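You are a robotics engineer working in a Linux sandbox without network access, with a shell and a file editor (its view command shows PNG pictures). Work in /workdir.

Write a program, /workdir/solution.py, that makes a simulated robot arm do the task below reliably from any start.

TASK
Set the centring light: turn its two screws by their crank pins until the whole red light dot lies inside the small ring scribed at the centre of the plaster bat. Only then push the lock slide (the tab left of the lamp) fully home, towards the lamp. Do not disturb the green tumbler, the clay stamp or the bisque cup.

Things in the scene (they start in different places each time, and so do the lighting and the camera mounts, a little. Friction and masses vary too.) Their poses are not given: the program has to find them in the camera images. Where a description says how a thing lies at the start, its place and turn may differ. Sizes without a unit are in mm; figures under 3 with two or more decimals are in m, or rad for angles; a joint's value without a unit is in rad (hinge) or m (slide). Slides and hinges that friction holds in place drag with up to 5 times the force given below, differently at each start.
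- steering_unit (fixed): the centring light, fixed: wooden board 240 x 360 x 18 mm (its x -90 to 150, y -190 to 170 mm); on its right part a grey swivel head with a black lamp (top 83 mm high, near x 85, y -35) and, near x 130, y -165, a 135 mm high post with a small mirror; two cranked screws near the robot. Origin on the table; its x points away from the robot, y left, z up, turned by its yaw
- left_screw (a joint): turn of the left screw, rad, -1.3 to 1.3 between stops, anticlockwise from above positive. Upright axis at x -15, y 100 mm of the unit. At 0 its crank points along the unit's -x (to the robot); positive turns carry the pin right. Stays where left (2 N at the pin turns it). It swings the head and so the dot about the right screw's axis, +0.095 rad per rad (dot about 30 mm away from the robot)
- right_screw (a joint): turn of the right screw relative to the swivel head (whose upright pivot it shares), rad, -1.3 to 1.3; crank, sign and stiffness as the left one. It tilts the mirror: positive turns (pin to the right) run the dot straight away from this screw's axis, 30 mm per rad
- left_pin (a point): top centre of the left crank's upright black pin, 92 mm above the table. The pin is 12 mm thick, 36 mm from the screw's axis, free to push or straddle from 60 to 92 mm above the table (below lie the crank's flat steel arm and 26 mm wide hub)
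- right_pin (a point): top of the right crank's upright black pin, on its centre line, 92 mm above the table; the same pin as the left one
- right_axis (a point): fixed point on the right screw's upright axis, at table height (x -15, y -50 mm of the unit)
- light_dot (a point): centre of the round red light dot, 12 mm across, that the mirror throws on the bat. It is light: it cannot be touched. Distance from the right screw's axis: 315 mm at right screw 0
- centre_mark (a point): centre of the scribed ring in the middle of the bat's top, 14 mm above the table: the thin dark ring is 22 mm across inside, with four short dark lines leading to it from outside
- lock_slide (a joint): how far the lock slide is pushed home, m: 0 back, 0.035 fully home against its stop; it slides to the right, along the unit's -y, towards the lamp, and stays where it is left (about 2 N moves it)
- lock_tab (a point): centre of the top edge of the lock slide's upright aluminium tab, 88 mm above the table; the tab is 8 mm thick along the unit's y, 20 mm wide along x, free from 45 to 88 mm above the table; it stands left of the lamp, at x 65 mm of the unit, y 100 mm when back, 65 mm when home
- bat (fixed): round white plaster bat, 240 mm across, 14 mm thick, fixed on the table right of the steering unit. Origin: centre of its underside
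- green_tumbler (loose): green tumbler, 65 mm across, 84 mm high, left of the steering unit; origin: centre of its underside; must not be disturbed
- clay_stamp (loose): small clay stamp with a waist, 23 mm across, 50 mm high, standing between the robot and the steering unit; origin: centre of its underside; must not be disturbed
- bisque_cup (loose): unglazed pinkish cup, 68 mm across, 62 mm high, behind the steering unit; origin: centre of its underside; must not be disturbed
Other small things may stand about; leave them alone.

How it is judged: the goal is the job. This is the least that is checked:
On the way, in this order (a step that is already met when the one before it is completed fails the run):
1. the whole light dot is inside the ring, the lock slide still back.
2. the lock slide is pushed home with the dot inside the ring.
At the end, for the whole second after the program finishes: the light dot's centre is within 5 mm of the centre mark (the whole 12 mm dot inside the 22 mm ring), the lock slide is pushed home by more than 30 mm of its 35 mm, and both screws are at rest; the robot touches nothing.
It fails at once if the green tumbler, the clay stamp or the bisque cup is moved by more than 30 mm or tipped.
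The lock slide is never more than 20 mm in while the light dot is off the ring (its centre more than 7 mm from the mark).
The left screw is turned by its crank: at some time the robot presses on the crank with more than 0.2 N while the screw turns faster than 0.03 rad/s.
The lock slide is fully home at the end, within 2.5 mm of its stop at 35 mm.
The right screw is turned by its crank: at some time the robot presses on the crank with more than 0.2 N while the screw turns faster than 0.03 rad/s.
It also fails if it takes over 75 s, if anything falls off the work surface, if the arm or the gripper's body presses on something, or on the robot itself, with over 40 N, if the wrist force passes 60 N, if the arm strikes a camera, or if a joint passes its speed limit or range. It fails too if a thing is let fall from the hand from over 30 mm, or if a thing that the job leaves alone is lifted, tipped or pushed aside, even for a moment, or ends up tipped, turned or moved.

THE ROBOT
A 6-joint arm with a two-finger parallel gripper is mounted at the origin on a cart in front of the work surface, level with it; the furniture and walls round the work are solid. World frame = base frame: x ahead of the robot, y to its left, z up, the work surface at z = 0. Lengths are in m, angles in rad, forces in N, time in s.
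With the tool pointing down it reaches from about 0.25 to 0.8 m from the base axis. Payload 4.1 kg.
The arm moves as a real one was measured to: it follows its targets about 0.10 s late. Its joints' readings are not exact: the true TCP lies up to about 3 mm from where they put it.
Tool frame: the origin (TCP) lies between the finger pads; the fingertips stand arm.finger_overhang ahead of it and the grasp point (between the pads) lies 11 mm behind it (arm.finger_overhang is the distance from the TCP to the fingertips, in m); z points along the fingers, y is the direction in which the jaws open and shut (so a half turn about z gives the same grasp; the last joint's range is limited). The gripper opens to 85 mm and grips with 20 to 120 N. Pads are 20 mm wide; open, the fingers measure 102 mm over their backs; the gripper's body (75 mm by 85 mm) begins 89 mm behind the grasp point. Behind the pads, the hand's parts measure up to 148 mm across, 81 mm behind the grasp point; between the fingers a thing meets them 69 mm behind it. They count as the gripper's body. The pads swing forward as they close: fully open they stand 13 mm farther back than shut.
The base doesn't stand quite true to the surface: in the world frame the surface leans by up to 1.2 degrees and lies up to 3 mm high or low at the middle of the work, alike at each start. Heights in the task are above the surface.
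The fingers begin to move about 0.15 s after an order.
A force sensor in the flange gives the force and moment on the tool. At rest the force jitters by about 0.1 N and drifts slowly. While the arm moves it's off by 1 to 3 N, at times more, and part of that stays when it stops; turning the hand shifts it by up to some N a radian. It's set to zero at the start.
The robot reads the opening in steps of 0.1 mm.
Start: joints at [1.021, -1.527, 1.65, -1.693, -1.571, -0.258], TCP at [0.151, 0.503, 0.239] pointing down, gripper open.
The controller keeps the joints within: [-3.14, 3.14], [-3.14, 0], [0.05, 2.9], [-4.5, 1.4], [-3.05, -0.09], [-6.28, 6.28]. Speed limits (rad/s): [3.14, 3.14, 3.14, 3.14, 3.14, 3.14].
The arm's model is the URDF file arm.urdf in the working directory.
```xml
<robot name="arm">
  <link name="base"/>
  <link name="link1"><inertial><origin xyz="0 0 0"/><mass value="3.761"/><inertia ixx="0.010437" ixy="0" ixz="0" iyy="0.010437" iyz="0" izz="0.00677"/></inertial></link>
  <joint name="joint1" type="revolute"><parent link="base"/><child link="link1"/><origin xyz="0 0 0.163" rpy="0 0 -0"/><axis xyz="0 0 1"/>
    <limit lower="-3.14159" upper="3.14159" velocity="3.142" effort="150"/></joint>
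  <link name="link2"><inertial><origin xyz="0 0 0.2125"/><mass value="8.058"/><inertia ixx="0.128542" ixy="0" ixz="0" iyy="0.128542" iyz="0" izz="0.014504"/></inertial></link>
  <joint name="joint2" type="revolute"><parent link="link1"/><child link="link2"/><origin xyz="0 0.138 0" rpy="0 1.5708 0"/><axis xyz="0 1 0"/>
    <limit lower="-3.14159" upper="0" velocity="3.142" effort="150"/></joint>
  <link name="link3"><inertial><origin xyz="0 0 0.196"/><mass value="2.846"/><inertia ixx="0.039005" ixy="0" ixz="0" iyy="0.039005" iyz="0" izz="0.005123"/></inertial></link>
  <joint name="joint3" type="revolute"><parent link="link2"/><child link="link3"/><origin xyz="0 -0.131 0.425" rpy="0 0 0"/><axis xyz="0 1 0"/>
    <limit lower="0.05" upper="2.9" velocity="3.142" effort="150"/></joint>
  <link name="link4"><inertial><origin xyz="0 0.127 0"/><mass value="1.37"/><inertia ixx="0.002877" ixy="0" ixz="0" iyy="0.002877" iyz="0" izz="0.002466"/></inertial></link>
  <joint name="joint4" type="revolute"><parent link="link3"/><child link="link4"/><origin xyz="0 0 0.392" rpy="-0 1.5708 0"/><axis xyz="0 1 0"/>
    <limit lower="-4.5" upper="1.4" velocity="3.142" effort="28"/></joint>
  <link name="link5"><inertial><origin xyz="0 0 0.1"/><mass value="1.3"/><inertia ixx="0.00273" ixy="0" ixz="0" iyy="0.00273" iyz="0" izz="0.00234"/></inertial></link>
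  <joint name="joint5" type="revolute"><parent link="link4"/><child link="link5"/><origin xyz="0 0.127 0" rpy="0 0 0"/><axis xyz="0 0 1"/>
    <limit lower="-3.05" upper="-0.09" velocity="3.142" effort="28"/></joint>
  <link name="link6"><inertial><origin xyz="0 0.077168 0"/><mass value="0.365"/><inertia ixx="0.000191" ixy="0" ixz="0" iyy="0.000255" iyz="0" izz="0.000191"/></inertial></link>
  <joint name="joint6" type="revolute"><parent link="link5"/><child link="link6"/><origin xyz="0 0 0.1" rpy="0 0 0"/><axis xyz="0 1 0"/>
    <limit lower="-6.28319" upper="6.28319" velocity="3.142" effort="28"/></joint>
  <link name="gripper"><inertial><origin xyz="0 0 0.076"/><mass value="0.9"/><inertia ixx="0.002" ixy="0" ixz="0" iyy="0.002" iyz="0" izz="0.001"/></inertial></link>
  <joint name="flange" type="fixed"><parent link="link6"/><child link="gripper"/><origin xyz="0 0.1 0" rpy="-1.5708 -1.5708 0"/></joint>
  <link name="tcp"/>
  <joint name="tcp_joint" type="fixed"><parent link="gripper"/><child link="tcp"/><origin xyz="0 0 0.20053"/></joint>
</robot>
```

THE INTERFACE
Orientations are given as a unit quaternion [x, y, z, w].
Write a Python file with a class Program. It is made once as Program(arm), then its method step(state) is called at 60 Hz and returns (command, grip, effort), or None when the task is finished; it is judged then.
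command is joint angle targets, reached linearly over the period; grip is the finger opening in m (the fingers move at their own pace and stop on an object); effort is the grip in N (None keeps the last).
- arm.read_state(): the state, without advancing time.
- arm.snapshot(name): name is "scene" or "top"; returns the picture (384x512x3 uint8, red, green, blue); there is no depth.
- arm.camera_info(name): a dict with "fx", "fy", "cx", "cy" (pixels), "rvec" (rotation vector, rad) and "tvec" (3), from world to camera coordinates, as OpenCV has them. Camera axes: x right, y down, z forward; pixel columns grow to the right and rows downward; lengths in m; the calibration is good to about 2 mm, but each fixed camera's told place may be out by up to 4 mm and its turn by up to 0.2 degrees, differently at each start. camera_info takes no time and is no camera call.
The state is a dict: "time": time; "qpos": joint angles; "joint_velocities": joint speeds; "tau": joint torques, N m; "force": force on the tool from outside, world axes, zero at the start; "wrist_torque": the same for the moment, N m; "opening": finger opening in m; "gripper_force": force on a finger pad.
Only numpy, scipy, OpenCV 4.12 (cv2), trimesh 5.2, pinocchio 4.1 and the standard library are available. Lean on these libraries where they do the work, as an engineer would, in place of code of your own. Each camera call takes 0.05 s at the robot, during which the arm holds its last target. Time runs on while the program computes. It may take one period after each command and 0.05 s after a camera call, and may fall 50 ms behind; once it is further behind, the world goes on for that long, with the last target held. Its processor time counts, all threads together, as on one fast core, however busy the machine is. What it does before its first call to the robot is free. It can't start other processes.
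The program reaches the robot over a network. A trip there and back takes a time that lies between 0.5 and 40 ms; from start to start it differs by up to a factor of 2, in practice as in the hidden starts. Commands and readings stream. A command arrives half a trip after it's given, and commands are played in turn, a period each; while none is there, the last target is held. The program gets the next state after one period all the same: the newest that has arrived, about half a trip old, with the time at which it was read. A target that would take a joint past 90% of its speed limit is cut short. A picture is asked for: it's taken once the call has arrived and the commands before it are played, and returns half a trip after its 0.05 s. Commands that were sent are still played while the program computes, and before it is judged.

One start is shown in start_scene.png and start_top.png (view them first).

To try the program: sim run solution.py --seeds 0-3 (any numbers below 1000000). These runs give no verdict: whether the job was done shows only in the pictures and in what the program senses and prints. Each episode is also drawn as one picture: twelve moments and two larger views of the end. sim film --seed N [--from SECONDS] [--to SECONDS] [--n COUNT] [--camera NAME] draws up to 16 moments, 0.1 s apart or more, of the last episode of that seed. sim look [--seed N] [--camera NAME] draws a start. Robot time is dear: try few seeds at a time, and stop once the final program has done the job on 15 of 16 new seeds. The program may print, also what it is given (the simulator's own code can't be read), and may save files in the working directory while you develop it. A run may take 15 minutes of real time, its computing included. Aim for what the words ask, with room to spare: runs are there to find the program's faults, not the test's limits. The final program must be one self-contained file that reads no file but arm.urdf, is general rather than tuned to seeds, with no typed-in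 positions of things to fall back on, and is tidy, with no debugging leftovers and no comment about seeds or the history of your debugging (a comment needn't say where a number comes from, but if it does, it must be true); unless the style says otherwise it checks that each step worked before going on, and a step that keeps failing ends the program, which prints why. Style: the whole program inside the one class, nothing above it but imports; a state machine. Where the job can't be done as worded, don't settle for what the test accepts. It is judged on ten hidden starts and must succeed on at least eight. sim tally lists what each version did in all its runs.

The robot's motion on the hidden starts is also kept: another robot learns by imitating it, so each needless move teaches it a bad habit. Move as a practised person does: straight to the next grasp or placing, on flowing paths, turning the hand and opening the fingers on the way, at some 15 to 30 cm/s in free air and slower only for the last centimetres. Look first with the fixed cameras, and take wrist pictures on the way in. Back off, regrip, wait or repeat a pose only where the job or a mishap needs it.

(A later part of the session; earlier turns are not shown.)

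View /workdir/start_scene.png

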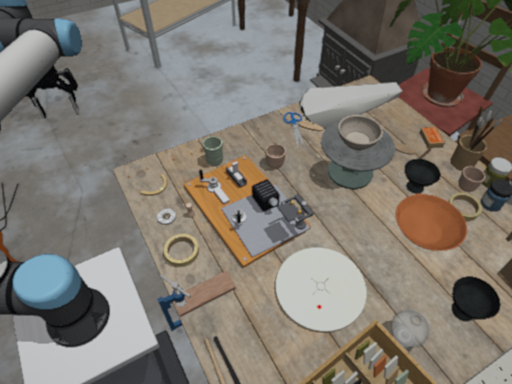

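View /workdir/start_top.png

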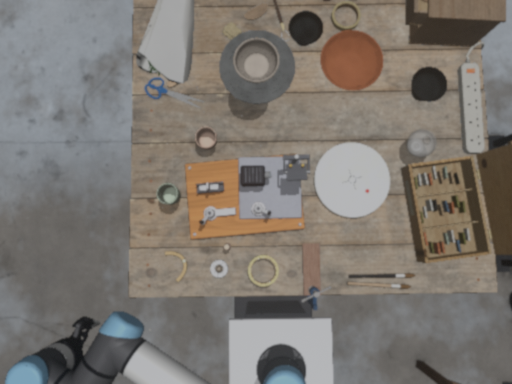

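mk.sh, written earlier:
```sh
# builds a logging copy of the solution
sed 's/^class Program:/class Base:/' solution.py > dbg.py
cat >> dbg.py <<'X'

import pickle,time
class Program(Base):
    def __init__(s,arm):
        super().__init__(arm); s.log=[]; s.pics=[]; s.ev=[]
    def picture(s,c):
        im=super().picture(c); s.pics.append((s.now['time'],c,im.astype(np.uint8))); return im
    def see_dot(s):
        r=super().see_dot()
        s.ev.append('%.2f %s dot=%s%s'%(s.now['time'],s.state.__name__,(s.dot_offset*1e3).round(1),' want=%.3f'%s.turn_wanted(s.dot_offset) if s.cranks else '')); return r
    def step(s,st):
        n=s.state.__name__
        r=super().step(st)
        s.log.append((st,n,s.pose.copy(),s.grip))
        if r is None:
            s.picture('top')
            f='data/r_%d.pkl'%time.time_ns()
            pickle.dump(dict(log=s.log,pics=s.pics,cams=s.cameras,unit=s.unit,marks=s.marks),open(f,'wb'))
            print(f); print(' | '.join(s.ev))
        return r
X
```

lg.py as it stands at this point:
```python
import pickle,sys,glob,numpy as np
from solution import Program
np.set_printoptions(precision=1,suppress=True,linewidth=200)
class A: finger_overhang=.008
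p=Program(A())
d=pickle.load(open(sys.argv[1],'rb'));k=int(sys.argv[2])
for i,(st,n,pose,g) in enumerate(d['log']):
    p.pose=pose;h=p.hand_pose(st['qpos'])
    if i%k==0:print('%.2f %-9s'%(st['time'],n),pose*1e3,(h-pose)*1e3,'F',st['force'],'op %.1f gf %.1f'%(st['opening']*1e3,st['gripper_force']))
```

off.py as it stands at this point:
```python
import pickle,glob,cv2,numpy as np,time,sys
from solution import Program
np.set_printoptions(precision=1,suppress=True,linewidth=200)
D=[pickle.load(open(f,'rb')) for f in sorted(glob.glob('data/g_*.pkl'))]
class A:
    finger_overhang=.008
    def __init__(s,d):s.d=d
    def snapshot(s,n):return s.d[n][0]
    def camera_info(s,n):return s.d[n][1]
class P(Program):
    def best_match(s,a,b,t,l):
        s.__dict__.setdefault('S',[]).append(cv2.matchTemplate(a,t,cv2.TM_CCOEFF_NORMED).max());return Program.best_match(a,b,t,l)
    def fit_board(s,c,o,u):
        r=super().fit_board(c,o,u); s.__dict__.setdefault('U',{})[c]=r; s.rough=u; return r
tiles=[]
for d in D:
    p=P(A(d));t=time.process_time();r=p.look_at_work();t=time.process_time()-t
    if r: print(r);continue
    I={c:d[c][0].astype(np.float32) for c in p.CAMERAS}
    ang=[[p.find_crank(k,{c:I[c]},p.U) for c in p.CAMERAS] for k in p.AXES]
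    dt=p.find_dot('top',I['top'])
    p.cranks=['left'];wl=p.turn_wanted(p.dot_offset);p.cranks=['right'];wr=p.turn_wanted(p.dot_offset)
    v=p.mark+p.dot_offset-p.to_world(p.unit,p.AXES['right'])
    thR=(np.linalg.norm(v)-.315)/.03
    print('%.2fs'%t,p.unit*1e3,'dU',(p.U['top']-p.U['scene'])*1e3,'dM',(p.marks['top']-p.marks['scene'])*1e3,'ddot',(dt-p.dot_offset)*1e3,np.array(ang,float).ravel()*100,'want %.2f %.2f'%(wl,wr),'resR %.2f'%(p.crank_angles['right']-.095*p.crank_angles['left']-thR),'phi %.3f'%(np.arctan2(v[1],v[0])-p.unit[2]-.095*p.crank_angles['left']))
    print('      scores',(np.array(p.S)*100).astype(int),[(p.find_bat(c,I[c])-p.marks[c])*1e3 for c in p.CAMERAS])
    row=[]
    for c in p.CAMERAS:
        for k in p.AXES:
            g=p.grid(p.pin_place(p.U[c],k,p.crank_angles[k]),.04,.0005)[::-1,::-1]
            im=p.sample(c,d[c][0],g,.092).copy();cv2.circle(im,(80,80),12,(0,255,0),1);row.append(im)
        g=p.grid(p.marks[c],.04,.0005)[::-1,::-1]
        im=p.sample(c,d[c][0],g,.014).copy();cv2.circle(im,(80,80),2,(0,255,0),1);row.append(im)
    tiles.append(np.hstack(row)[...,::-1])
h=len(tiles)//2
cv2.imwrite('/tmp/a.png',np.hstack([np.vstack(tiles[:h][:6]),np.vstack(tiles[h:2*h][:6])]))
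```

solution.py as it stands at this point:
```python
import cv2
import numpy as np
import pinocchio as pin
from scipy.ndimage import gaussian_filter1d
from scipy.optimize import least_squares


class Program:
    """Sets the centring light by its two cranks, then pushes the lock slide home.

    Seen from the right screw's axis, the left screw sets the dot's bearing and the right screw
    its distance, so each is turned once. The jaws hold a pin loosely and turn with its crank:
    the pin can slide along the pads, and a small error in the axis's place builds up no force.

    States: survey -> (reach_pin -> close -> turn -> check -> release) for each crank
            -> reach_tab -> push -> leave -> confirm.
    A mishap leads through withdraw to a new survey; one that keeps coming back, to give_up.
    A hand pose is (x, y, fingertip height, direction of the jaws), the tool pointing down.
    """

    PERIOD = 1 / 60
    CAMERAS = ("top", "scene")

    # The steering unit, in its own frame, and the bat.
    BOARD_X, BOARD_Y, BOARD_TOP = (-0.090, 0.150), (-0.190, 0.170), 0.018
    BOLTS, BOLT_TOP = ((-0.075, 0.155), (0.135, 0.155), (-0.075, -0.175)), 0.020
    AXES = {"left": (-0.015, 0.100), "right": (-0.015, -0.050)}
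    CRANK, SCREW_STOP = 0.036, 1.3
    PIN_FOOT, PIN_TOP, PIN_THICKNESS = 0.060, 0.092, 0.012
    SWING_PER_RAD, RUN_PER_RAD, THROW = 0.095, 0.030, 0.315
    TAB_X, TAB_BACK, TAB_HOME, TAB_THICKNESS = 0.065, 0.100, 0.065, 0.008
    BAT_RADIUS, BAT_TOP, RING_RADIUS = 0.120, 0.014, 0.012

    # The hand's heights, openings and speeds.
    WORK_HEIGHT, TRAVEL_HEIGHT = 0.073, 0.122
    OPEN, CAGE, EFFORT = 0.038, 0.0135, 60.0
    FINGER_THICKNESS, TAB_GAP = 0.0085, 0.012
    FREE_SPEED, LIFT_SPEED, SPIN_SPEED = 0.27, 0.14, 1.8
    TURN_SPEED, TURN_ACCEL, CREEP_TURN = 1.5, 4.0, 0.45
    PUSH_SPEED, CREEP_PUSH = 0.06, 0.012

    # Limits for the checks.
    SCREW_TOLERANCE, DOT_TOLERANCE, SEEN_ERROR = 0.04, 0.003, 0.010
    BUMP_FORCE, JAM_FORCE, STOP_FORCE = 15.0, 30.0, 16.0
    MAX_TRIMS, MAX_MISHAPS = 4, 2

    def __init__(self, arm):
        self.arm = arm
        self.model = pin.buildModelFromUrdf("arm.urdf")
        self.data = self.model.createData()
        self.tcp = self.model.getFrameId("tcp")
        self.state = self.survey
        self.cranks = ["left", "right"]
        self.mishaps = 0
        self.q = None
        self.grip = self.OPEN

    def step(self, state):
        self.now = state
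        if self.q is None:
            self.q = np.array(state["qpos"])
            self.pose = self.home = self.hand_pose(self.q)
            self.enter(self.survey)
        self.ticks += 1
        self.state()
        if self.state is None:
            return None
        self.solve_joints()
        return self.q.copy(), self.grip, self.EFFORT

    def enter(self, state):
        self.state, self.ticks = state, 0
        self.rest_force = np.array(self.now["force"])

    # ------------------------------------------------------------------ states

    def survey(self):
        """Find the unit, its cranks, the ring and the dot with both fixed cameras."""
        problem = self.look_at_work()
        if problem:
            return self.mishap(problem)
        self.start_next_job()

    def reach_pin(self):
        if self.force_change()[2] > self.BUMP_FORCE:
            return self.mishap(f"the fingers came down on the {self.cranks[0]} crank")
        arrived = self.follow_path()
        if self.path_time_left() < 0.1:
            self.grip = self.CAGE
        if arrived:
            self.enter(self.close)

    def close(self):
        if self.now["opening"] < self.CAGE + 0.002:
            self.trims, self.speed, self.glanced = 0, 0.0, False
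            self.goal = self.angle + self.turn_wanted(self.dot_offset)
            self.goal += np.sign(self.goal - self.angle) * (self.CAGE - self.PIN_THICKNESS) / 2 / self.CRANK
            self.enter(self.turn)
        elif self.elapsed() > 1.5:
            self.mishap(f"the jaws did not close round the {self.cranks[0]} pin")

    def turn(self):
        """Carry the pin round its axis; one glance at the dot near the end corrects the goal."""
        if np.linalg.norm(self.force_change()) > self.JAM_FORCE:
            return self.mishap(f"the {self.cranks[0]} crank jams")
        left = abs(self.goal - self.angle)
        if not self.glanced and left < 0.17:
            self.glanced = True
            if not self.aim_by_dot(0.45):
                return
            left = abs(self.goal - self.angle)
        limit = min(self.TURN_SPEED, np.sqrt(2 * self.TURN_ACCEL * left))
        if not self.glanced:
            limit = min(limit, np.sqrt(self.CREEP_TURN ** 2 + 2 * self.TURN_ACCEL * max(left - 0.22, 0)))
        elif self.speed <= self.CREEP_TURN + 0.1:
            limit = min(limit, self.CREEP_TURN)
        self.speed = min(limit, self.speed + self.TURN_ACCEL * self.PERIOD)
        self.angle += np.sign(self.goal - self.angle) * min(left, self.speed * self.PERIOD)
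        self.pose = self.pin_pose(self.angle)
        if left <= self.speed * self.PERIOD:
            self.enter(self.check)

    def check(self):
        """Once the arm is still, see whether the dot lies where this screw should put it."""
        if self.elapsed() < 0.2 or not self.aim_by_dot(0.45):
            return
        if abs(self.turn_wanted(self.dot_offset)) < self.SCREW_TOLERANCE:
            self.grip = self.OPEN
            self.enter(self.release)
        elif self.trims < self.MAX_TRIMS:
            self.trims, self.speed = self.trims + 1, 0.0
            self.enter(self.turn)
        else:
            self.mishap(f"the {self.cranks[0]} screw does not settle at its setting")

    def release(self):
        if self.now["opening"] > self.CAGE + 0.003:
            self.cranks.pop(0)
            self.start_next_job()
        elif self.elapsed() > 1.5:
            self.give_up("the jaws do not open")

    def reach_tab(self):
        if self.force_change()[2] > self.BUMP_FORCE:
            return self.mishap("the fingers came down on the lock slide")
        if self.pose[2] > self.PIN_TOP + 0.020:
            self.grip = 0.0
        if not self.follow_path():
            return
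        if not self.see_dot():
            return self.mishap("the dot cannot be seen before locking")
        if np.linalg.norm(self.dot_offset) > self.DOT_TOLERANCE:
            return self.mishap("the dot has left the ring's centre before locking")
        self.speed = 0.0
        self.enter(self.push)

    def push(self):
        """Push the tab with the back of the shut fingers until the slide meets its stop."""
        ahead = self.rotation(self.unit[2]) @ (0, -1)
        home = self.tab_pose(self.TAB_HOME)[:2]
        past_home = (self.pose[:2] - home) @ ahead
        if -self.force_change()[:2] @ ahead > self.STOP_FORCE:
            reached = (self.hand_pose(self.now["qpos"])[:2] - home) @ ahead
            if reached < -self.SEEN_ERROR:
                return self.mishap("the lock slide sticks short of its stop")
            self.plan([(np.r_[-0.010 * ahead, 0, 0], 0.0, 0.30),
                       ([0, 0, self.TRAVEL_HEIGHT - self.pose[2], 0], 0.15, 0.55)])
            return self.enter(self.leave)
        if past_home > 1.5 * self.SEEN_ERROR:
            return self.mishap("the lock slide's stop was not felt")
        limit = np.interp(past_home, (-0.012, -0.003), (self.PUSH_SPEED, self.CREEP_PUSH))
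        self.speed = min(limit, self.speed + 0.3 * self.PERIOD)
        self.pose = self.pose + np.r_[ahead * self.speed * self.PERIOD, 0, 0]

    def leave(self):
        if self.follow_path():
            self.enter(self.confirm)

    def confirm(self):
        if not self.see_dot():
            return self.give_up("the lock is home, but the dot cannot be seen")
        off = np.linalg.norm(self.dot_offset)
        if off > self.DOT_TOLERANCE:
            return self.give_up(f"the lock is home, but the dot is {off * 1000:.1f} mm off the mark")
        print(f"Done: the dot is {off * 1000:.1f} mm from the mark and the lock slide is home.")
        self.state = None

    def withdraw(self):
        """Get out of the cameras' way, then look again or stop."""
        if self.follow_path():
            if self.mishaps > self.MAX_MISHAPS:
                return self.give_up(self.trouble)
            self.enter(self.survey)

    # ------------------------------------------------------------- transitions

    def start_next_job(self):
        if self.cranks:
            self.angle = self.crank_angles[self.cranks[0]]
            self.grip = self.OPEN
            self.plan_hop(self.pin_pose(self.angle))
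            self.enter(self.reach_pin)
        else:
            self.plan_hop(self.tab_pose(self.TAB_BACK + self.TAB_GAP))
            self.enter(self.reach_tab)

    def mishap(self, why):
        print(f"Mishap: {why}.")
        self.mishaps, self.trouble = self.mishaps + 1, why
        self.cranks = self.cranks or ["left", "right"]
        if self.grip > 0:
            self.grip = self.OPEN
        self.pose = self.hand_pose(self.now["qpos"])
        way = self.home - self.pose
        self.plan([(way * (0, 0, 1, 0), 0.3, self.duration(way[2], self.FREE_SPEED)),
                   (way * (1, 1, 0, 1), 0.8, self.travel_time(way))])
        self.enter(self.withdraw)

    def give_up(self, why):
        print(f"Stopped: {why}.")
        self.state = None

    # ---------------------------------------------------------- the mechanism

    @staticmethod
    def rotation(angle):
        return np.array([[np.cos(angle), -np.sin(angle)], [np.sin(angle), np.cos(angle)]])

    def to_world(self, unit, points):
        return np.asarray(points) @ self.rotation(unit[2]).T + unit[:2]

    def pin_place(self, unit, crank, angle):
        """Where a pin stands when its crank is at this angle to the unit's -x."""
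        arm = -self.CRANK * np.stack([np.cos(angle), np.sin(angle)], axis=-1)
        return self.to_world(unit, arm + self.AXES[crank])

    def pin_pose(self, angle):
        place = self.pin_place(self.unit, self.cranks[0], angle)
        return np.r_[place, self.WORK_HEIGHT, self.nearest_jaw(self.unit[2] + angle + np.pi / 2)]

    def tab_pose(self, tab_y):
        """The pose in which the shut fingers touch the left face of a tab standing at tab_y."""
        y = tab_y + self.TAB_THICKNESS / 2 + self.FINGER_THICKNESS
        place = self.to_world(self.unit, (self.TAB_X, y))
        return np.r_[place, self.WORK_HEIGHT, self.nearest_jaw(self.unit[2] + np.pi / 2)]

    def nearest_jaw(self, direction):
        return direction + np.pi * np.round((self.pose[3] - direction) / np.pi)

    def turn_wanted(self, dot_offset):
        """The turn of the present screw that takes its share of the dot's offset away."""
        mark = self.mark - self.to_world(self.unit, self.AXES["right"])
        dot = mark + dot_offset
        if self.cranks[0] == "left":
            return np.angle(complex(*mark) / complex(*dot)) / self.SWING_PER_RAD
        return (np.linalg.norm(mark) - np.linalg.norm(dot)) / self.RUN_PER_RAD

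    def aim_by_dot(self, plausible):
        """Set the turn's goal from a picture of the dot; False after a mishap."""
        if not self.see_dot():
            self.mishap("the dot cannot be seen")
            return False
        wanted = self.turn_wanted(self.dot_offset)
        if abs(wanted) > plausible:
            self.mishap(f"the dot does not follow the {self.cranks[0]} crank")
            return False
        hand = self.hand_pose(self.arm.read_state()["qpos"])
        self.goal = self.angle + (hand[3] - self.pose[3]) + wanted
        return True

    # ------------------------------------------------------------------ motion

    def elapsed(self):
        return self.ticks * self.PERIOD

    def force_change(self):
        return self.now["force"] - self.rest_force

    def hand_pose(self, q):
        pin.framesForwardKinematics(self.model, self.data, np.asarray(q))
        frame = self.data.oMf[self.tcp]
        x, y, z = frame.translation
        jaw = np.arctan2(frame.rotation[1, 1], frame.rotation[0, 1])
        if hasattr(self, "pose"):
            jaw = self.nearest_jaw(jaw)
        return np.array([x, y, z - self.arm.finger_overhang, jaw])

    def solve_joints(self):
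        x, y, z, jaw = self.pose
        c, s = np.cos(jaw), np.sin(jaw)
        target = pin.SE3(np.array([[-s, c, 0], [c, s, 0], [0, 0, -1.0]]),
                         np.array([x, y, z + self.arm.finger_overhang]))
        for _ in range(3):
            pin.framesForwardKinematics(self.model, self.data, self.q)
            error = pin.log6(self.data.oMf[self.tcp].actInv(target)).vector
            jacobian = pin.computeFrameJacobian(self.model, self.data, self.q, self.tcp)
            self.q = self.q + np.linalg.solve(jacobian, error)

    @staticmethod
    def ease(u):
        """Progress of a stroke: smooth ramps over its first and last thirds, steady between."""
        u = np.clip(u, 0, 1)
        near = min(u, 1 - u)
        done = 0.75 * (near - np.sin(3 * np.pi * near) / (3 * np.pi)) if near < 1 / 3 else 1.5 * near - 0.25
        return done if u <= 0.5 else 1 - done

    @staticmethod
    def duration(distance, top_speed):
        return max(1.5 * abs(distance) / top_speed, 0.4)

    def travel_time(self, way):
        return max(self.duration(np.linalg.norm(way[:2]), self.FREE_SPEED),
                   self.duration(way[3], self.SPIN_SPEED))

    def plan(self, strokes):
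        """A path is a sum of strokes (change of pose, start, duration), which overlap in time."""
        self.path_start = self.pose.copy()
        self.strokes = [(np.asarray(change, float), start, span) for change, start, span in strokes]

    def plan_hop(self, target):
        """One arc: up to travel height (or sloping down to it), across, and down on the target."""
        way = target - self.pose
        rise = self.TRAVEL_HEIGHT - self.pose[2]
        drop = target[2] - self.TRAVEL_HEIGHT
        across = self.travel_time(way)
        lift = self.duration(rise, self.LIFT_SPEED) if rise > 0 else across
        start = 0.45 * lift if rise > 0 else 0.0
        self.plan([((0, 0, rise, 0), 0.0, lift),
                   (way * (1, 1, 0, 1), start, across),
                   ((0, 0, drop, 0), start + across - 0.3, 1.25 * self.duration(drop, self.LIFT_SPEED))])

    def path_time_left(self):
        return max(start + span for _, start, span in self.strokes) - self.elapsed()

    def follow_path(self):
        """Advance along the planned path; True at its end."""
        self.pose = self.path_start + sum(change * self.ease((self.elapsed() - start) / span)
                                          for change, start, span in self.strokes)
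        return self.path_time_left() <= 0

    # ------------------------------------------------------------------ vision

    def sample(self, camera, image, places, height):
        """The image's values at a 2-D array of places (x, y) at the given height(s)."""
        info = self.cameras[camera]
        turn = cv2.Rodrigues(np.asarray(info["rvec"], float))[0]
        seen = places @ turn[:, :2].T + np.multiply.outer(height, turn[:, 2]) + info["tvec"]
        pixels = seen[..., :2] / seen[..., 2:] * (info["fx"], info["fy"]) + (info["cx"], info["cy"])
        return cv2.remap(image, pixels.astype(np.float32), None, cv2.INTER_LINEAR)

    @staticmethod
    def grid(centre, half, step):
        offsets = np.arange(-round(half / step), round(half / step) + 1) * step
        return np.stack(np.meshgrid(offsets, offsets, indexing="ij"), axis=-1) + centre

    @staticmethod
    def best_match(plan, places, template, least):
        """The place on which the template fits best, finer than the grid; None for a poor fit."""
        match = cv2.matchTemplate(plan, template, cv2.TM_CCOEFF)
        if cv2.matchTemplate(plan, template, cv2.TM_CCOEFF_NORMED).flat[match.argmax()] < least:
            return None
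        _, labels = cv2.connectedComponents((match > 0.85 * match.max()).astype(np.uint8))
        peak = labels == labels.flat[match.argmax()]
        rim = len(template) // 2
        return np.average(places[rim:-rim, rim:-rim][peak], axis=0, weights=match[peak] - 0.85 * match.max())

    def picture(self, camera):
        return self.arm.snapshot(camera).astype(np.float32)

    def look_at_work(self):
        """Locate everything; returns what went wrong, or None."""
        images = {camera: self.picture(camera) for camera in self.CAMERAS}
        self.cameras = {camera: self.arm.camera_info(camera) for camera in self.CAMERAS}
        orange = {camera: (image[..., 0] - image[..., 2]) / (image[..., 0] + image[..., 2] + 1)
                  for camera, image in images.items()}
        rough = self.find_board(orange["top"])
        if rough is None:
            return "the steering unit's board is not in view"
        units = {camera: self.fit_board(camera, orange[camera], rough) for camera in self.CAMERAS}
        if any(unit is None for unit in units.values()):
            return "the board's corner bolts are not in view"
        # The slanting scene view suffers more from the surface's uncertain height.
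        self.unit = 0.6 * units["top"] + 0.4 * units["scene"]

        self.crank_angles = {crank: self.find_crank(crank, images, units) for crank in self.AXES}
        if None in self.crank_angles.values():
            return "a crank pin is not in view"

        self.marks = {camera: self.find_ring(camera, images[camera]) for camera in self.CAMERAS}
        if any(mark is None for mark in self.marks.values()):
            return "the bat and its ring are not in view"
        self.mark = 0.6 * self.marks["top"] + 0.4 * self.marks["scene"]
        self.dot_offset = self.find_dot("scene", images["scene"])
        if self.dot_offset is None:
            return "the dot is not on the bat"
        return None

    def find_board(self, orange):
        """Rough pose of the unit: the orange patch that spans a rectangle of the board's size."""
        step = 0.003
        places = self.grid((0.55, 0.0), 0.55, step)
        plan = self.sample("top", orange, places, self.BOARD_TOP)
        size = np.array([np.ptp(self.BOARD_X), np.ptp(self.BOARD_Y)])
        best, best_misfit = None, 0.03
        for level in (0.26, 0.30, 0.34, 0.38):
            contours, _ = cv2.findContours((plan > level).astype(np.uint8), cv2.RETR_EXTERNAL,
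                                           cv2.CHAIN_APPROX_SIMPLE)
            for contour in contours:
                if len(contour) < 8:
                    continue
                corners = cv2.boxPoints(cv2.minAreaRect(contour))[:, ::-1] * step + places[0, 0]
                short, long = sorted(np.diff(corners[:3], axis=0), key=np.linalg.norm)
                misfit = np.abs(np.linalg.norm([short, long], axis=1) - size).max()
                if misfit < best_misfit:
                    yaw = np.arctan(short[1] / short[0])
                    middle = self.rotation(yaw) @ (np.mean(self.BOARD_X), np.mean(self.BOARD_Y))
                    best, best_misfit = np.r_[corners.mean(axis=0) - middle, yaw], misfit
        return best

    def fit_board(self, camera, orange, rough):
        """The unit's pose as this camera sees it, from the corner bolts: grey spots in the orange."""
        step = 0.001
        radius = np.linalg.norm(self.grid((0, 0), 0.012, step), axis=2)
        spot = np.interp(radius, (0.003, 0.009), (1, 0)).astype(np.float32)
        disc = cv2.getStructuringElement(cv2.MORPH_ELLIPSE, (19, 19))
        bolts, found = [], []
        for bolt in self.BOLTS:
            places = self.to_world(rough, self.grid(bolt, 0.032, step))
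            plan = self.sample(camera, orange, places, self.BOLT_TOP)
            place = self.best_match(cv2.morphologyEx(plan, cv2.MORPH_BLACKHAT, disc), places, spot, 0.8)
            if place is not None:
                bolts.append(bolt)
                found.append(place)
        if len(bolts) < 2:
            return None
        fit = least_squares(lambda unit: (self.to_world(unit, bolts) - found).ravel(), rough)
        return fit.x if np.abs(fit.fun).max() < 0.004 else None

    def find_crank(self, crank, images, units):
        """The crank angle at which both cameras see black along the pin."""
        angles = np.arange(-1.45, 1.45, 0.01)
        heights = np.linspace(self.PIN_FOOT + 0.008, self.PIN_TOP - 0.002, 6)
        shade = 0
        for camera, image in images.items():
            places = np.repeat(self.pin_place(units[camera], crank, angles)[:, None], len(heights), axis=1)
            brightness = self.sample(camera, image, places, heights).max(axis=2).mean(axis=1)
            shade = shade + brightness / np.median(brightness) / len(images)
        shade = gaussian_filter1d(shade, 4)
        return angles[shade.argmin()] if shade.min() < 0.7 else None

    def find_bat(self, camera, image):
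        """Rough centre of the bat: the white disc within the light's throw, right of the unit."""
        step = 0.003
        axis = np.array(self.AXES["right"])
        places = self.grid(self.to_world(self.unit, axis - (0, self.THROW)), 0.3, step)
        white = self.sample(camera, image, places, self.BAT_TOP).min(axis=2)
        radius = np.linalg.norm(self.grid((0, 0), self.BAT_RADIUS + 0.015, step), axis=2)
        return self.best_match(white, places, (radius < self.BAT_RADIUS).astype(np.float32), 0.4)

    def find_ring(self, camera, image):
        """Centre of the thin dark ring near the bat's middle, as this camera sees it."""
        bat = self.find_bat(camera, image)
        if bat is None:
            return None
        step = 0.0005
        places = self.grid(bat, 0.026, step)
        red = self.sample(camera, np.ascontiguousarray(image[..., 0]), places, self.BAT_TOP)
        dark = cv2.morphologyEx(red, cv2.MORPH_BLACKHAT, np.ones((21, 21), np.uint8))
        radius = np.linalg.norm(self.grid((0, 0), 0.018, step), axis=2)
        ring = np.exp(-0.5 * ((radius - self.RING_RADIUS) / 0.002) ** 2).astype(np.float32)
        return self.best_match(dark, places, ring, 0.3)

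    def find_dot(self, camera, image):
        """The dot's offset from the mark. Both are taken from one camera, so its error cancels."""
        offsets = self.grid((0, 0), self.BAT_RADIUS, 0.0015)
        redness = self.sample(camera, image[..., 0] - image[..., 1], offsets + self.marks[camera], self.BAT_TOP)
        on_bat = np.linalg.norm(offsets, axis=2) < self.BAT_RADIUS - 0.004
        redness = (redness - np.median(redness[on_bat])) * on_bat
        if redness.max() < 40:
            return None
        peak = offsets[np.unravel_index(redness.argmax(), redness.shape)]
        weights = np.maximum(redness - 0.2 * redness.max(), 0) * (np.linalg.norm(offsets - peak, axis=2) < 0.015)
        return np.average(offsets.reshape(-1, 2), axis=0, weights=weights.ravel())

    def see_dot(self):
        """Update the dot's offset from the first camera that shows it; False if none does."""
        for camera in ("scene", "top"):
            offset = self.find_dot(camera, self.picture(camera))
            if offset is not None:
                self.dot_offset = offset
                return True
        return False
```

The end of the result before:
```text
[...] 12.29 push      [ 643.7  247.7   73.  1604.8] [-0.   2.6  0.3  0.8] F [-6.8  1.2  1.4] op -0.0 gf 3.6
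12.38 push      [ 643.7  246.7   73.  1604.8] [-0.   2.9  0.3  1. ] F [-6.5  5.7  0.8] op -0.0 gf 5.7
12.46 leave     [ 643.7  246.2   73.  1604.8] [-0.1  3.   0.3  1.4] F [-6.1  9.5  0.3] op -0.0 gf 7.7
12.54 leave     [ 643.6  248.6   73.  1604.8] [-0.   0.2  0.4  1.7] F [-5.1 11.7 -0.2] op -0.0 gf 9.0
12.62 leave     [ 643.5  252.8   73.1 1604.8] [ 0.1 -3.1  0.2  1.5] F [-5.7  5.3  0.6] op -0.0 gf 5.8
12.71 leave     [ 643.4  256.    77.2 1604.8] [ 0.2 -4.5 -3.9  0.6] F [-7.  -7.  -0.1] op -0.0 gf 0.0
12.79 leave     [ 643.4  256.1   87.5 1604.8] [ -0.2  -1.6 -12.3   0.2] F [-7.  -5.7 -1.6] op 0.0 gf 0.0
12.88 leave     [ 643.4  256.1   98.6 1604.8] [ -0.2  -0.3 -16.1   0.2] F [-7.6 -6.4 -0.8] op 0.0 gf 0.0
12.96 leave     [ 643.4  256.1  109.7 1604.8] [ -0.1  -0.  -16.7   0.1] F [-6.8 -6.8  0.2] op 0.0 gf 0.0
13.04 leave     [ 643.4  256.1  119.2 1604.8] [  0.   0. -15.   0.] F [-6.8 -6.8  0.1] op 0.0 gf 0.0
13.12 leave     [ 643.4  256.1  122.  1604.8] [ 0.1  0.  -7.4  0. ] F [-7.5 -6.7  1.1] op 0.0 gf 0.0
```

```bash
cd /workdir; python3 lg.py $(ls data/r_*|tail -1) 1 | awk '$1>11.3 && $1<11.52 || $1>12.25 && $1<12.75'
cat > tab.py <<'E'
import pickle,sys,glob,numpy as np,cv2
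from solution import Program
class A: finger_overhang=.008
rows=[]
for f in sys.argv[1:]:
    p=Program(A());d=pickle.load(open(f,'rb'));p.cameras=d['cams']
    pics=d['pics'];row=[]
    for (t,c,im) in (pics[0],pics[1],pics[-2]):
        I=im.astype(np.float32);o=(I[...,0]-I[...,2])/(I[...,0]+I[...,2]+1)
        if t==pics[0][0]: u=p.fit_board(c,o,d['unit'])
        g=p.grid((.065,.08),.07,.0003)[::-1,::-1][100:-100]
        r=cv2.resize(im,None,fx=1,fy=1);r=p.sample(c,r,p.to_world(u,g),.088).copy()
        for y in(.1,.065):
            x=int((.15-y)/.0003);cv2.line(r,(x,60),(x,85),(0,255,0),1);cv2.line(r,(x,180),(x,205),(0,255,0),1)
        row.append(r[...,::-1])
    rows.append(np.hstack(row))
cv2.imwrite('/tmp/a.png',np.vstack(rows))
E
python3 tab.py data/r_*
```

View /tmp/a.png

```text
11.31 push      [ 642.6  277.5   73.  1604.8] [-0.3  7.5 -0.   0.1] F [-7.5 -6.5 -0.2] op 0.0 gf 0.0
11.32 push      [ 642.7  276.5   73.  1604.8] [-0.3  7.5 -0.   0.1] F [-8.  -6.6 -0.5] op 0.0 gf 0.0
11.34 push      [ 642.7  275.5   73.  1604.8] [-0.3  7.5 -0.   0. ] F [-7.6 -5.8 -0.6] op 0.0 gf 0.0
11.36 push      [ 642.7  274.5   73.  1604.8] [-0.3  7.5 -0.   0.1] F [-7.7 -6.3 -0.2] op 0.0 gf 0.0
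11.38 push      [ 642.8  273.5   73.  1604.8] [-0.3  7.5 -0.   0. ] F [-7.4 -6.8 -0.2] op 0.0 gf 0.0
11.39 push      [ 642.8  272.5   73.  1604.8] [-0.3  7.5 -0.   0. ] F [-6.9 -1.1 -0.4] op -0.0 gf 3.2
11.41 push      [ 642.8  271.5   73.  1604.8] [-0.3  7.8  0.   0.2] F [-6.7  0.9 -1.3] op -0.0 gf 3.7
11.43 push      [ 642.9  270.5   73.  1604.8] [-0.3  8.1  0.   0.4] F [-6.3  1.  -1.9] op -0.0 gf 3.7
11.44 push      [ 642.9  269.5   73.  1604.8] [-0.3  8.3  0.   0.5] F [-6.4  1.  -1.9] op -0.0 gf 3.7
11.46 push      [ 642.9  268.5   73.  1604.8] [-0.3  8.4  0.1  0.6] F [-5.7  1.  -1.3] op -0.0 gf 3.7
11.47 push      [ 643.   267.5   73.  1604.8] [-0.3  8.4  0.1  0.6] F [-6.2  1.3 -2.1] op -0.0 gf 3.7
11.49 push      [ 643.   266.5   73.  1604.8] [-0.3  8.4  0.1  0.7] F [-6.6  1.5 -1.5] op -0.0 gf 3.7
11.51 push      [ 643.   265.5   73.  1604.8] [-0.3  8.5  0.1  0.7] F [-6.2  1.3 -1.4] op -0.0 gf 3.7
12.26 push      [ 643.6  248.1   73.  1604.8] [-0.   2.5  0.3  0.8] F [-6.4  1.4  1.4] op -0.0 gf 3.6
12.28 push      [ 643.6  247.9   73.  1604.8] [-0.   2.5  0.3  0.8] F [-6.7  1.1  1.3] op -0.0 gf 3.6
12.29 push      [ 643.7  247.7   73.  1604.8] [-0.   2.6  0.3  0.8] F [-6.8  1.2  1.4] op -0.0 gf 3.6
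12.31 push      [ 643.7  247.5   73.  1604.8] [-0.   2.5  0.3  0.8] F [-6.7  1.7  1.5] op -0.0 gf 4.0
12.32 push      [ 643.7  247.3   73.  1604.8] [-0.   2.6  0.3  0.8] F [-6.7  3.3  1.3] op -0.0 gf 4.6
12.34 push      [ 643.7  247.1   73.  1604.8] [-0.   2.7  0.3  0.8] F [-6.4  3.9  1.2] op -0.0 gf 5.0
12.36 push      [ 643.7  246.9   73.  1604.8] [-0.   2.8  0.3  0.9] F [-6.2  4.7  0.9] op -0.0 gf 5.4
12.38 push      [ 643.7  246.7   73.  1604.8] [-0.   2.9  0.3  1. ] F [-6.5  5.7  0.8] op -0.0 gf 5.7
12.39 push      [ 643.7  246.5   73.  1604.8] [-0.   3.   0.3  1. ] F [-6.2  6.3  0.9] op -0.0 gf 6.1
12.41 push      [ 643.7  246.3   73.  1604.8] [-0.1  3.1  0.4  1.1] F [-6.5  7.2  0.6] op -0.0 gf 6.5
12.43 push      [ 643.7  246.1   73.  1604.8] [-0.1  3.2  0.4  1.2] F [-6.   8.1  0.3] op -0.0 gf 6.9
12.44 push      [ 643.7  246.1   73.  1604.8] [-0.1  3.1  0.3  1.3] F [-6.1  9.   0.6] op -0.0 gf 7.3
12.46 leave     [ 643.7  246.2   73.  1604.8] [-0.1  3.   0.3  1.4] F [-6.1  9.5  0.3] op -0.0 gf 7.7
12.47 leave     [ 643.7  246.3   73.  1604.8] [-0.1  2.8  0.4  1.4] F [-5.8 10.2  0.6] op -0.0 gf 8.0
12.49 leave     [ 643.7  246.6   73.  1604.8] [-0.1  2.4  0.4  1.5] F [-5.3 11.   0.5] op -0.0 gf 8.4
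12.51 leave     [ 643.7  247.1   73.  1604.8] [-0.1  1.8  0.4  1.6] F [-5.2 11.7 -0. ] op -0.0 gf 8.7
12.53 leave     [ 643.6  247.8   73.  1604.8] [-0.   1.   0.4  1.6] F [-5.2 11.8 -0.2] op -0.0 gf 8.9
12.54 leave     [ 643.6  248.6   73.  1604.8] [-0.   0.2  0.4  1.7] F [-5.1 11.7 -0.2] op -0.0 gf 9.0
12.56 leave     [ 643.6  249.5   73.  1604.8] [ 0.  -0.6  0.4  1.7] F [-5.2 11.5 -0.1] op -0.0 gf 8.9
12.57 leave     [ 643.6  250.3   73.  1604.8] [-0.  -1.2  0.4  1.7] F [-5.1 10.9  0.3] op -0.0 gf 8.5
12.59 leave     [ 643.5  251.1   73.  1604.8] [ 0.  -1.9  0.4  1.7] F [-5.5  9.7  0.1] op -0.0 gf 7.9
12.61 leave     [ 643.5  252.    73.  1604.8] [ 0.1 -2.5  0.3  1.6] F [-5.4  7.7  0.5] op -0.0 gf 7.0
12.62 leave     [ 643.5  252.8   73.1 1604.8] [ 0.1 -3.1  0.2  1.5] F [-5.7  5.3  0.6] op -0.0 gf 5.8
12.64 leave     [ 643.5  253.6   73.4 1604.8] [ 0.1 -3.6 -0.1  1.4] F [-6.1  2.7  1.2] op -0.0 gf 4.5
12.66 leave     [ 643.4  254.4   73.9 1604.8] [ 0.1 -4.1 -0.6  1.2] F [-5.9 -0.1  1.7] op -0.0 gf 3.2
12.68 leave     [ 643.4  255.2   74.7 1604.8] [ 0.2 -4.4 -1.4  1. ] F [-6.7 -3.2  1.2] op -0.0 gf 1.7
12.69 leave     [ 643.4  255.7   75.8 1604.8] [ 0.2 -4.6 -2.5  0.8] F [-6.9 -5.8  0.6] op -0.0 gf 0.4
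12.71 leave     [ 643.4  256.    77.2 1604.8] [ 0.2 -4.5 -3.9  0.6] F [-7.  -7.  -0.1] op -0.0 gf 0.0
12.72 leave     [ 643.4  256.1   79.  1604.8] [ 0.1 -4.1 -5.6  0.4] F [-7.2 -6.7 -0.5] op -0.0 gf 0.0
12.74 leave     [ 643.4  256.1   80.9 1604.8] [ 0.  -3.5 -7.4  0.2] F [-7.  -6.7 -0.5] op -0.0 gf 0.0
```

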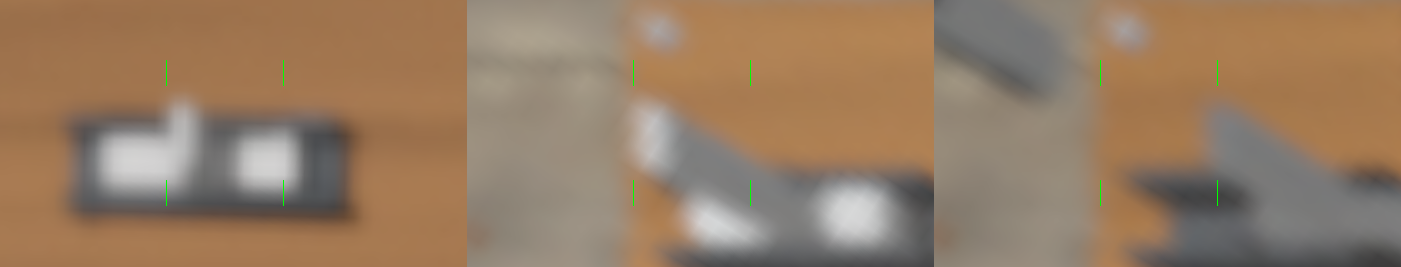

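```bash
cd /workdir; cat > /tmp/p.py <<'E'
s=open('solution.py').read()
def R(a,b):
    global s
    assert s.count(a)==1,(a,s.count(a))
    s=s.replace(a,b)
R("np.abs(fit.fun).max() < 0.004","np.abs(fit.fun).max() < 0.008")
R("WORK_HEIGHT, TRAVEL_HEIGHT = 0.073, 0.122","PIN_HEIGHT, TAB_HEIGHT, TRAVEL_HEIGHT = 0.071, 0.068, 0.122")
R("np.r_[place, self.WORK_HEIGHT, self.nearest_jaw(self.unit[2] + angle","np.r_[place, self.PIN_HEIGHT, self.nearest_jaw(self.unit[2] + angle")
R("self.WORK_HEIGHT","self.TAB_HEIGHT")
R("TAB_GAP = 0.0085, 0.012","TAB_GAP = 0.0085, 0.011")
R("TURN_SPEED, TURN_ACCEL, CREEP_TURN = 1.5, 4.0, 0.45\n    PUSH_SPEED, CREEP_PUSH = 0.06, 0.012",
  "TURN_SPEED, TURN_ACCEL, CREEP_TURN, GLANCE_TURN = 1.6, 4.0, 0.5, 0.22\n    PUSH_SPEED, PUSH_ACCEL, CREEP_PUSH = 0.06, 0.3, 0.015")
R("self.speed + 0.3 * self.PERIOD","self.speed + self.PUSH_ACCEL * self.PERIOD")
R("15.0, 30.0, 16.0","15.0, 30.0, 19.0")
R("SCREW_TOLERANCE, DOT_TOLERANCE, SEEN_ERROR = 0.04, 0.003, 0.010","SCREW_TOLERANCE, LOST_TURN = 0.04, 0.6\n    DOT_TOLERANCE, PLACE_ERROR = 0.003, 0.010")
s=s.replace("SEEN_ERROR","PLACE_ERROR")
R('''        self.state = self.survey
        self.cranks = ["left", "right"]
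        self.mishaps = 0
        self.q = None
        self.grip = self.OPEN

    def step(self, state):
        self.now = state
        if self.q is None:
            self.q = np.array(state["qpos"])
            self.pose = self.home = self.hand_pose(self.q)
            self.enter(self.survey)
''','''        self.mishaps = 0
        self.grip = self.OPEN
        self.now = arm.read_state()
        self.q = np.array(self.now["qpos"])
        self.pose = self.home = self.hand_pose(self.q, 0.0)
        self.enter(self.survey)

    def step(self, state):
        self.now = state
''')
R('''            return self.mishap(problem)
''','''            return self.mishap(problem)
        self.cranks = [crank for crank in self.AXES if abs(self.turn_wanted(crank)) > self.SCREW_TOLERANCE]
''')
R("self.path_time_left() < 0.1:","self.path_time_left() < 0.2:")
R('''            self.trims, self.speed, self.glanced = 0, 0.0, False
            self.goal = self.angle + self.turn_wanted(self.dot_offset)
            self.goal += np.sign(self.goal - self.angle) * (self.CAGE - self.PIN_THICKNESS) / 2 / self.CRANK
''','''            wanted = self.turn_wanted(self.cranks[0])
            play = (self.CAGE - self.PIN_THICKNESS) / 2 / self.CRANK
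            self.goal = self.angle + wanted + np.sign(wanted) * play
            self.trims, self.speed, self.glanced = 0, 0.0, False
''')
a=s.index("        left = abs(self.goal - self.angle)\n        if not self.glanced and");b=s.index("    def check(")
s=s[:a]+'''        if not self.glanced and abs(self.goal - self.angle) < self.GLANCE_TURN:
            self.glanced = True
            if not self.aim_by_dot():
                return
        to_go = abs(self.goal - self.angle)
        if self.glanced:
            limit = min(self.CREEP_TURN, np.sqrt(2 * self.TURN_ACCEL * to_go))
        else:
            braking = max(to_go - self.GLANCE_TURN - 0.05, 0)
            limit = min(self.TURN_SPEED, np.sqrt(self.CREEP_TURN ** 2 + 2 * self.TURN_ACCEL * braking))
        self.speed = min(limit, self.speed + self.TURN_ACCEL * self.PERIOD)
        self.angle += np.sign(self.goal - self.angle) * min(to_go, self.speed * self.PERIOD)
        self.pose = self.pin_pose(self.angle)
        if to_go <= self.speed * self.PERIOD:
            self.enter(self.check)

'''+s[b:]
R("self.aim_by_dot(0.45)","self.aim_by_dot()")
R("abs(self.turn_wanted(self.dot_offset)) < self.SCREW","abs(self.turn_wanted(self.cranks[0])) < self.SCREW")
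R('''        self.cranks = self.cranks or ["left", "right"]
''','')
R('''    def turn_wanted(self, dot_offset):
        """The turn of the present screw that''','''    def turn_wanted(self, crank):
        """The turn of this screw that''')
R('''dot = mark + dot_offset
        if self.cranks[0] == "left":''','''dot = mark + self.dot_offset
        if crank == "left":''')
R("def aim_by_dot(self, plausible)","def aim_by_dot(self)")
R('''self.turn_wanted(self.dot_offset)
        if abs(wanted) > plausible''','''self.turn_wanted(self.cranks[0])
        if abs(wanted) > self.LOST_TURN''')
R('''        hand = self.hand_pose(self.arm.read_state()["qpos"])
        self.goal = self.angle + (hand[3] - self.pose[3]) + wanted''','''        self.now = self.arm.read_state()
        lag = self.pose[3] - self.measured_pose()[3]
        self.goal = self.angle - lag + wanted''')
s=s.replace('self.hand_pose(self.now["qpos"])','self.measured_pose()')
R("def hand_pose(self, q):","def hand_pose(self, q, jaw_near):")
R('''        if hasattr(self, "pose"):
            jaw = self.nearest_jaw(jaw)
        return np.array([x, y, z - self.arm.finger_overhang, jaw])
''','''        jaw += 2 * np.pi * np.round((jaw_near - jaw) / (2 * np.pi))
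        return np.array([x, y, z - self.arm.finger_overhang, jaw])

    def measured_pose(self):
        return self.hand_pose(self.now["qpos"], self.pose[3])
''')
R("np.arange(-1.45, 1.45, 0.01)","np.arange(-self.SCREW_STOP - 0.15, self.SCREW_STOP + 0.15, 0.01)")
R("Rough centre of the bat: the white disc within the light's throw, right of the unit.","Rough centre of the bat: the white disc in the area that the light is thrown on.")
open('solution.py','w').write(s)
s=open('mk.sh').read()
s=s.replace("s.turn_wanted(s.dot_offset) if","s.turn_wanted(s.cranks[0]) if").replace("    def step(s,st):","""    def aim_by_dot(s):
        g=s.goal;r=super().aim_by_dot();s.ev[-1]+=' dgoal=%.3f'%(s.goal-g);return r
    def step(s,st):""").replace("s.picture('top')","s.ev.append('topdot %s'%(s.find_dot('top',s.picture('top'))*1e3).round(1))")
s=s.replace("        r=super().step(st)\n","""        r=super().step(st)
        if n=='push' and s.state.__name__=='leave': s.ev.append('stop at %.1f'%((s.measured_pose()-s.tab_pose(.065))[:2]@s.rotation(s.unit[2])@(0,-1e3)))
""")
open('mk.sh','w').write(s)
s=open('lg.py').read()
s=s.replace("class A: finger_overhang=.008","class A:\n    finger_overhang=.008\n    def read_state(s):return dict(qpos=np.zeros(6),force=np.zeros(3))").replace("p.hand_pose(st['qpos'])","p.hand_pose(st['qpos'],pose[3])")
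open('lg.py','w').write(s)
s=open('tab.py').read()
s=s.replace("class A: finger_overhang=.008","class A:\n    finger_overhang=.008\n    def read_state(s):return dict(qpos=np.zeros(6),force=np.zeros(3))")
open('tab.py','w').write(s)
s=open('off.py').read()
s=s.replace("    def snapshot","    def read_state(s):return s.d['st']\n    def snapshot").replace("wl=p.turn_wanted(p.dot_offset)","wl=p.turn_wanted('left')").replace("wr=p.turn_wanted(p.dot_offset)","wr=p.turn_wanted('right')")
open('off.py','w').write(s)
E
python3 /tmp/p.py; python3 off.py | grep -c want; sh mk.sh; rm data/r_*; sim run dbg.py --seeds 1,2,7,8,9,11 || sim run dbg.py --seeds 7-11
```

```text
12
seed 1: ran (14.18 s, 0.05 s of it while the program computed)
  peaks (forces smoothed over 0.04 s; joint_speed as a share of its limit): {'wrist_N': 23.15, 'joint_speed': 0.53}
  printed:
    Done: the dot is 0.3 mm from the mark and the lock slide is home.
    data/r_1799219530676007436.pkl
    4.12 turn dot=[ -0.8 -33.4] want=0.213 dgoal=-0.021 | 4.82 check dot=[  5.7 -32.2] want=0.010 dgoal=0.010 | 7.72 turn dot=[ 0.7 -4.3] want=-0.145 dgoal=0.091 | 8.25 check dot=[-0.3  0.1] want=0.004 dgoal=0.004 | 10.30 reach_tab dot=[-0.3  0.1] | stop at 3.4 | 12.74 confirm dot=[-0.3  0.1] | topdot [-1.4  0.9]
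seed 2: ran (15.07 s, 0.05 s of it while the program computed)
  peaks (forces smoothed over 0.04 s; joint_speed as a share of its limit): {'wrist_N': 23.71, 'joint_speed': 0.54}
  printed:
    Done: the dot is 0.9 mm from the mark and the lock slide is home.
    data/r_1799219536671162784.pkl
    3.98 turn dot=[ 12.3 -42.7] want=0.187 dgoal=-0.053 | 4.60 check dot=[ 18.5 -40.1] want=-0.021 dgoal=-0.021 | 7.72 turn dot=[ 2.5 -3.7] want=-0.147 dgoal=0.089 | 8.28 check dot=[0.2 1.4] want=0.040 dgoal=0.041 | 8.75 check dot=[0.2 1.4] want=0.040 dgoal=0.040 | 9.19 check dot=[0.3 0.9] want=0.023 dgoal=0.023 | 11.23 reach_tab dot=[0.4 0.9] | stop at 2.3 | 13.61 confirm dot=[0.4 0.9] | topdot [0.4 0.8]
seed 7: ran (14.32 s)
  peaks (forces smoothed over 0.04 s; joint_speed as a share of its limit): {'wrist_N': 24.39, 'joint_speed': 0.54}
  printed:
    Done: the dot is 1.3 mm from the mark and the lock slide is home.
    data/r_1799219534945570573.pkl
    4.22 turn dot=[ -0.3 -45.5] want=0.145 dgoal=-0.089 | 4.78 check dot=[  5.2 -45.6] want=-0.027 dgoal=-0.027 | 7.97 turn dot=[ 1.3 -6.5] want=-0.221 dgoal=0.017 | 8.69 check dot=[0.7 1.1] want=0.033 dgoal=0.034 | 10.65 reach_tab dot=[0.7 1.1] | stop at -0.2 | 12.87 confirm dot=[0.7 1.1] | topdot [0.4 0.4]
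seed 8: ran (13.52 s)
  peaks (forces smoothed over 0.04 s; joint_speed as a share of its limit): {'wrist_N': 23.33, 'joint_speed': 0.54}
  printed:
    Done: the dot is 0.9 mm from the mark and the lock slide is home.
    data/r_1799219539688945960.pkl
    3.90 turn dot=[  4.3 -26.5] want=0.164 dgoal=-0.073 | 4.47 check dot=[  9.5 -24.5] want=-0.011 dgoal=-0.012 | 7.17 turn dot=[ 2.3 -5.4] want=-0.195 dgoal=0.041 | 7.81 check dot=[-0.   0.9] want=0.028 dgoal=0.029 | 9.91 reach_tab dot=[-0.   0.9] | stop at -0.7 | 12.07 confirm dot=[-0.   0.9] | topdot [-1.   0.7]
seed 9: ran (15.37 s, 0.05 s of it while the program computed)
  peaks (forces smoothed over 0.04 s; joint_speed as a share of its limit): {'wrist_N': 22.91, 'joint_speed': 0.54}
  printed:
    Done: the dot is 1.0 mm from the mark and the lock slide is home.
    data/r_1799219552815919658.pkl
    4.34 turn dot=[ 15.4 -51.8] want=0.198 dgoal=-0.043 | 4.97 check dot=[ 22.4 -48.8] want=-0.032 dgoal=-0.033 | 8.24 turn dot=[ 1.9 -1.7] want=-0.078 dgoal=0.160 | 8.64 check dot=[0.3 1.8] want=0.050 dgoal=0.051 | 9.11 check dot=[0.3 1.8] want=0.050 dgoal=0.050 | 9.57 check dot=[0.8 0.4] want=0.001 dgoal=0.000 | 11.56 reach_tab dot=[0.8 0.4] | stop at 2.3 | 13.93 confirm dot=[0.9 0.4] | topdot [ 0.3 -0.3]
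seed 11: ran (14.12 s)
  peaks (forces smoothed over 0.04 s; joint_speed as a share of its limit): {'wrist_N': 23.57, 'joint_speed': 0.54}
  printed:
    Done: the dot is 0.6 mm from the mark and the lock slide is home.
    data/r_1799219552759328916.pkl
    3.64 turn dot=[ 13.4 -47.1] want=0.119 dgoal=-0.124 | 4.13 check dot=[ 16.8 -45.8] want=0.007 dgoal=0.007 | 7.44 turn dot=[  4.  -10.8] want=-0.385 dgoal=-0.151 | 8.47 check dot=[-0.1 -0.7] want=-0.021 dgoal=-0.020 | 10.41 reach_tab dot=[-0.1 -0.6] | stop at 0.6 | 12.67 confirm dot=[-0.1 -0.6] | topdot [ 0.6 -1.8]
seed 1 drawn, picture: /workdir/pics/film_19_1.png
seed 2 drawn, picture: /workdir/pics/film_19_2.png
seed 7 drawn, picture: /workdir/pics/film_19_7.png
seed 8 drawn, picture: /workdir/pics/film_19_8.png
seed 9 drawn, picture: /workdir/pics/film_19_9.png
seed 11 drawn, picture: /workdir/pics/film_19_11.png
6 run
```

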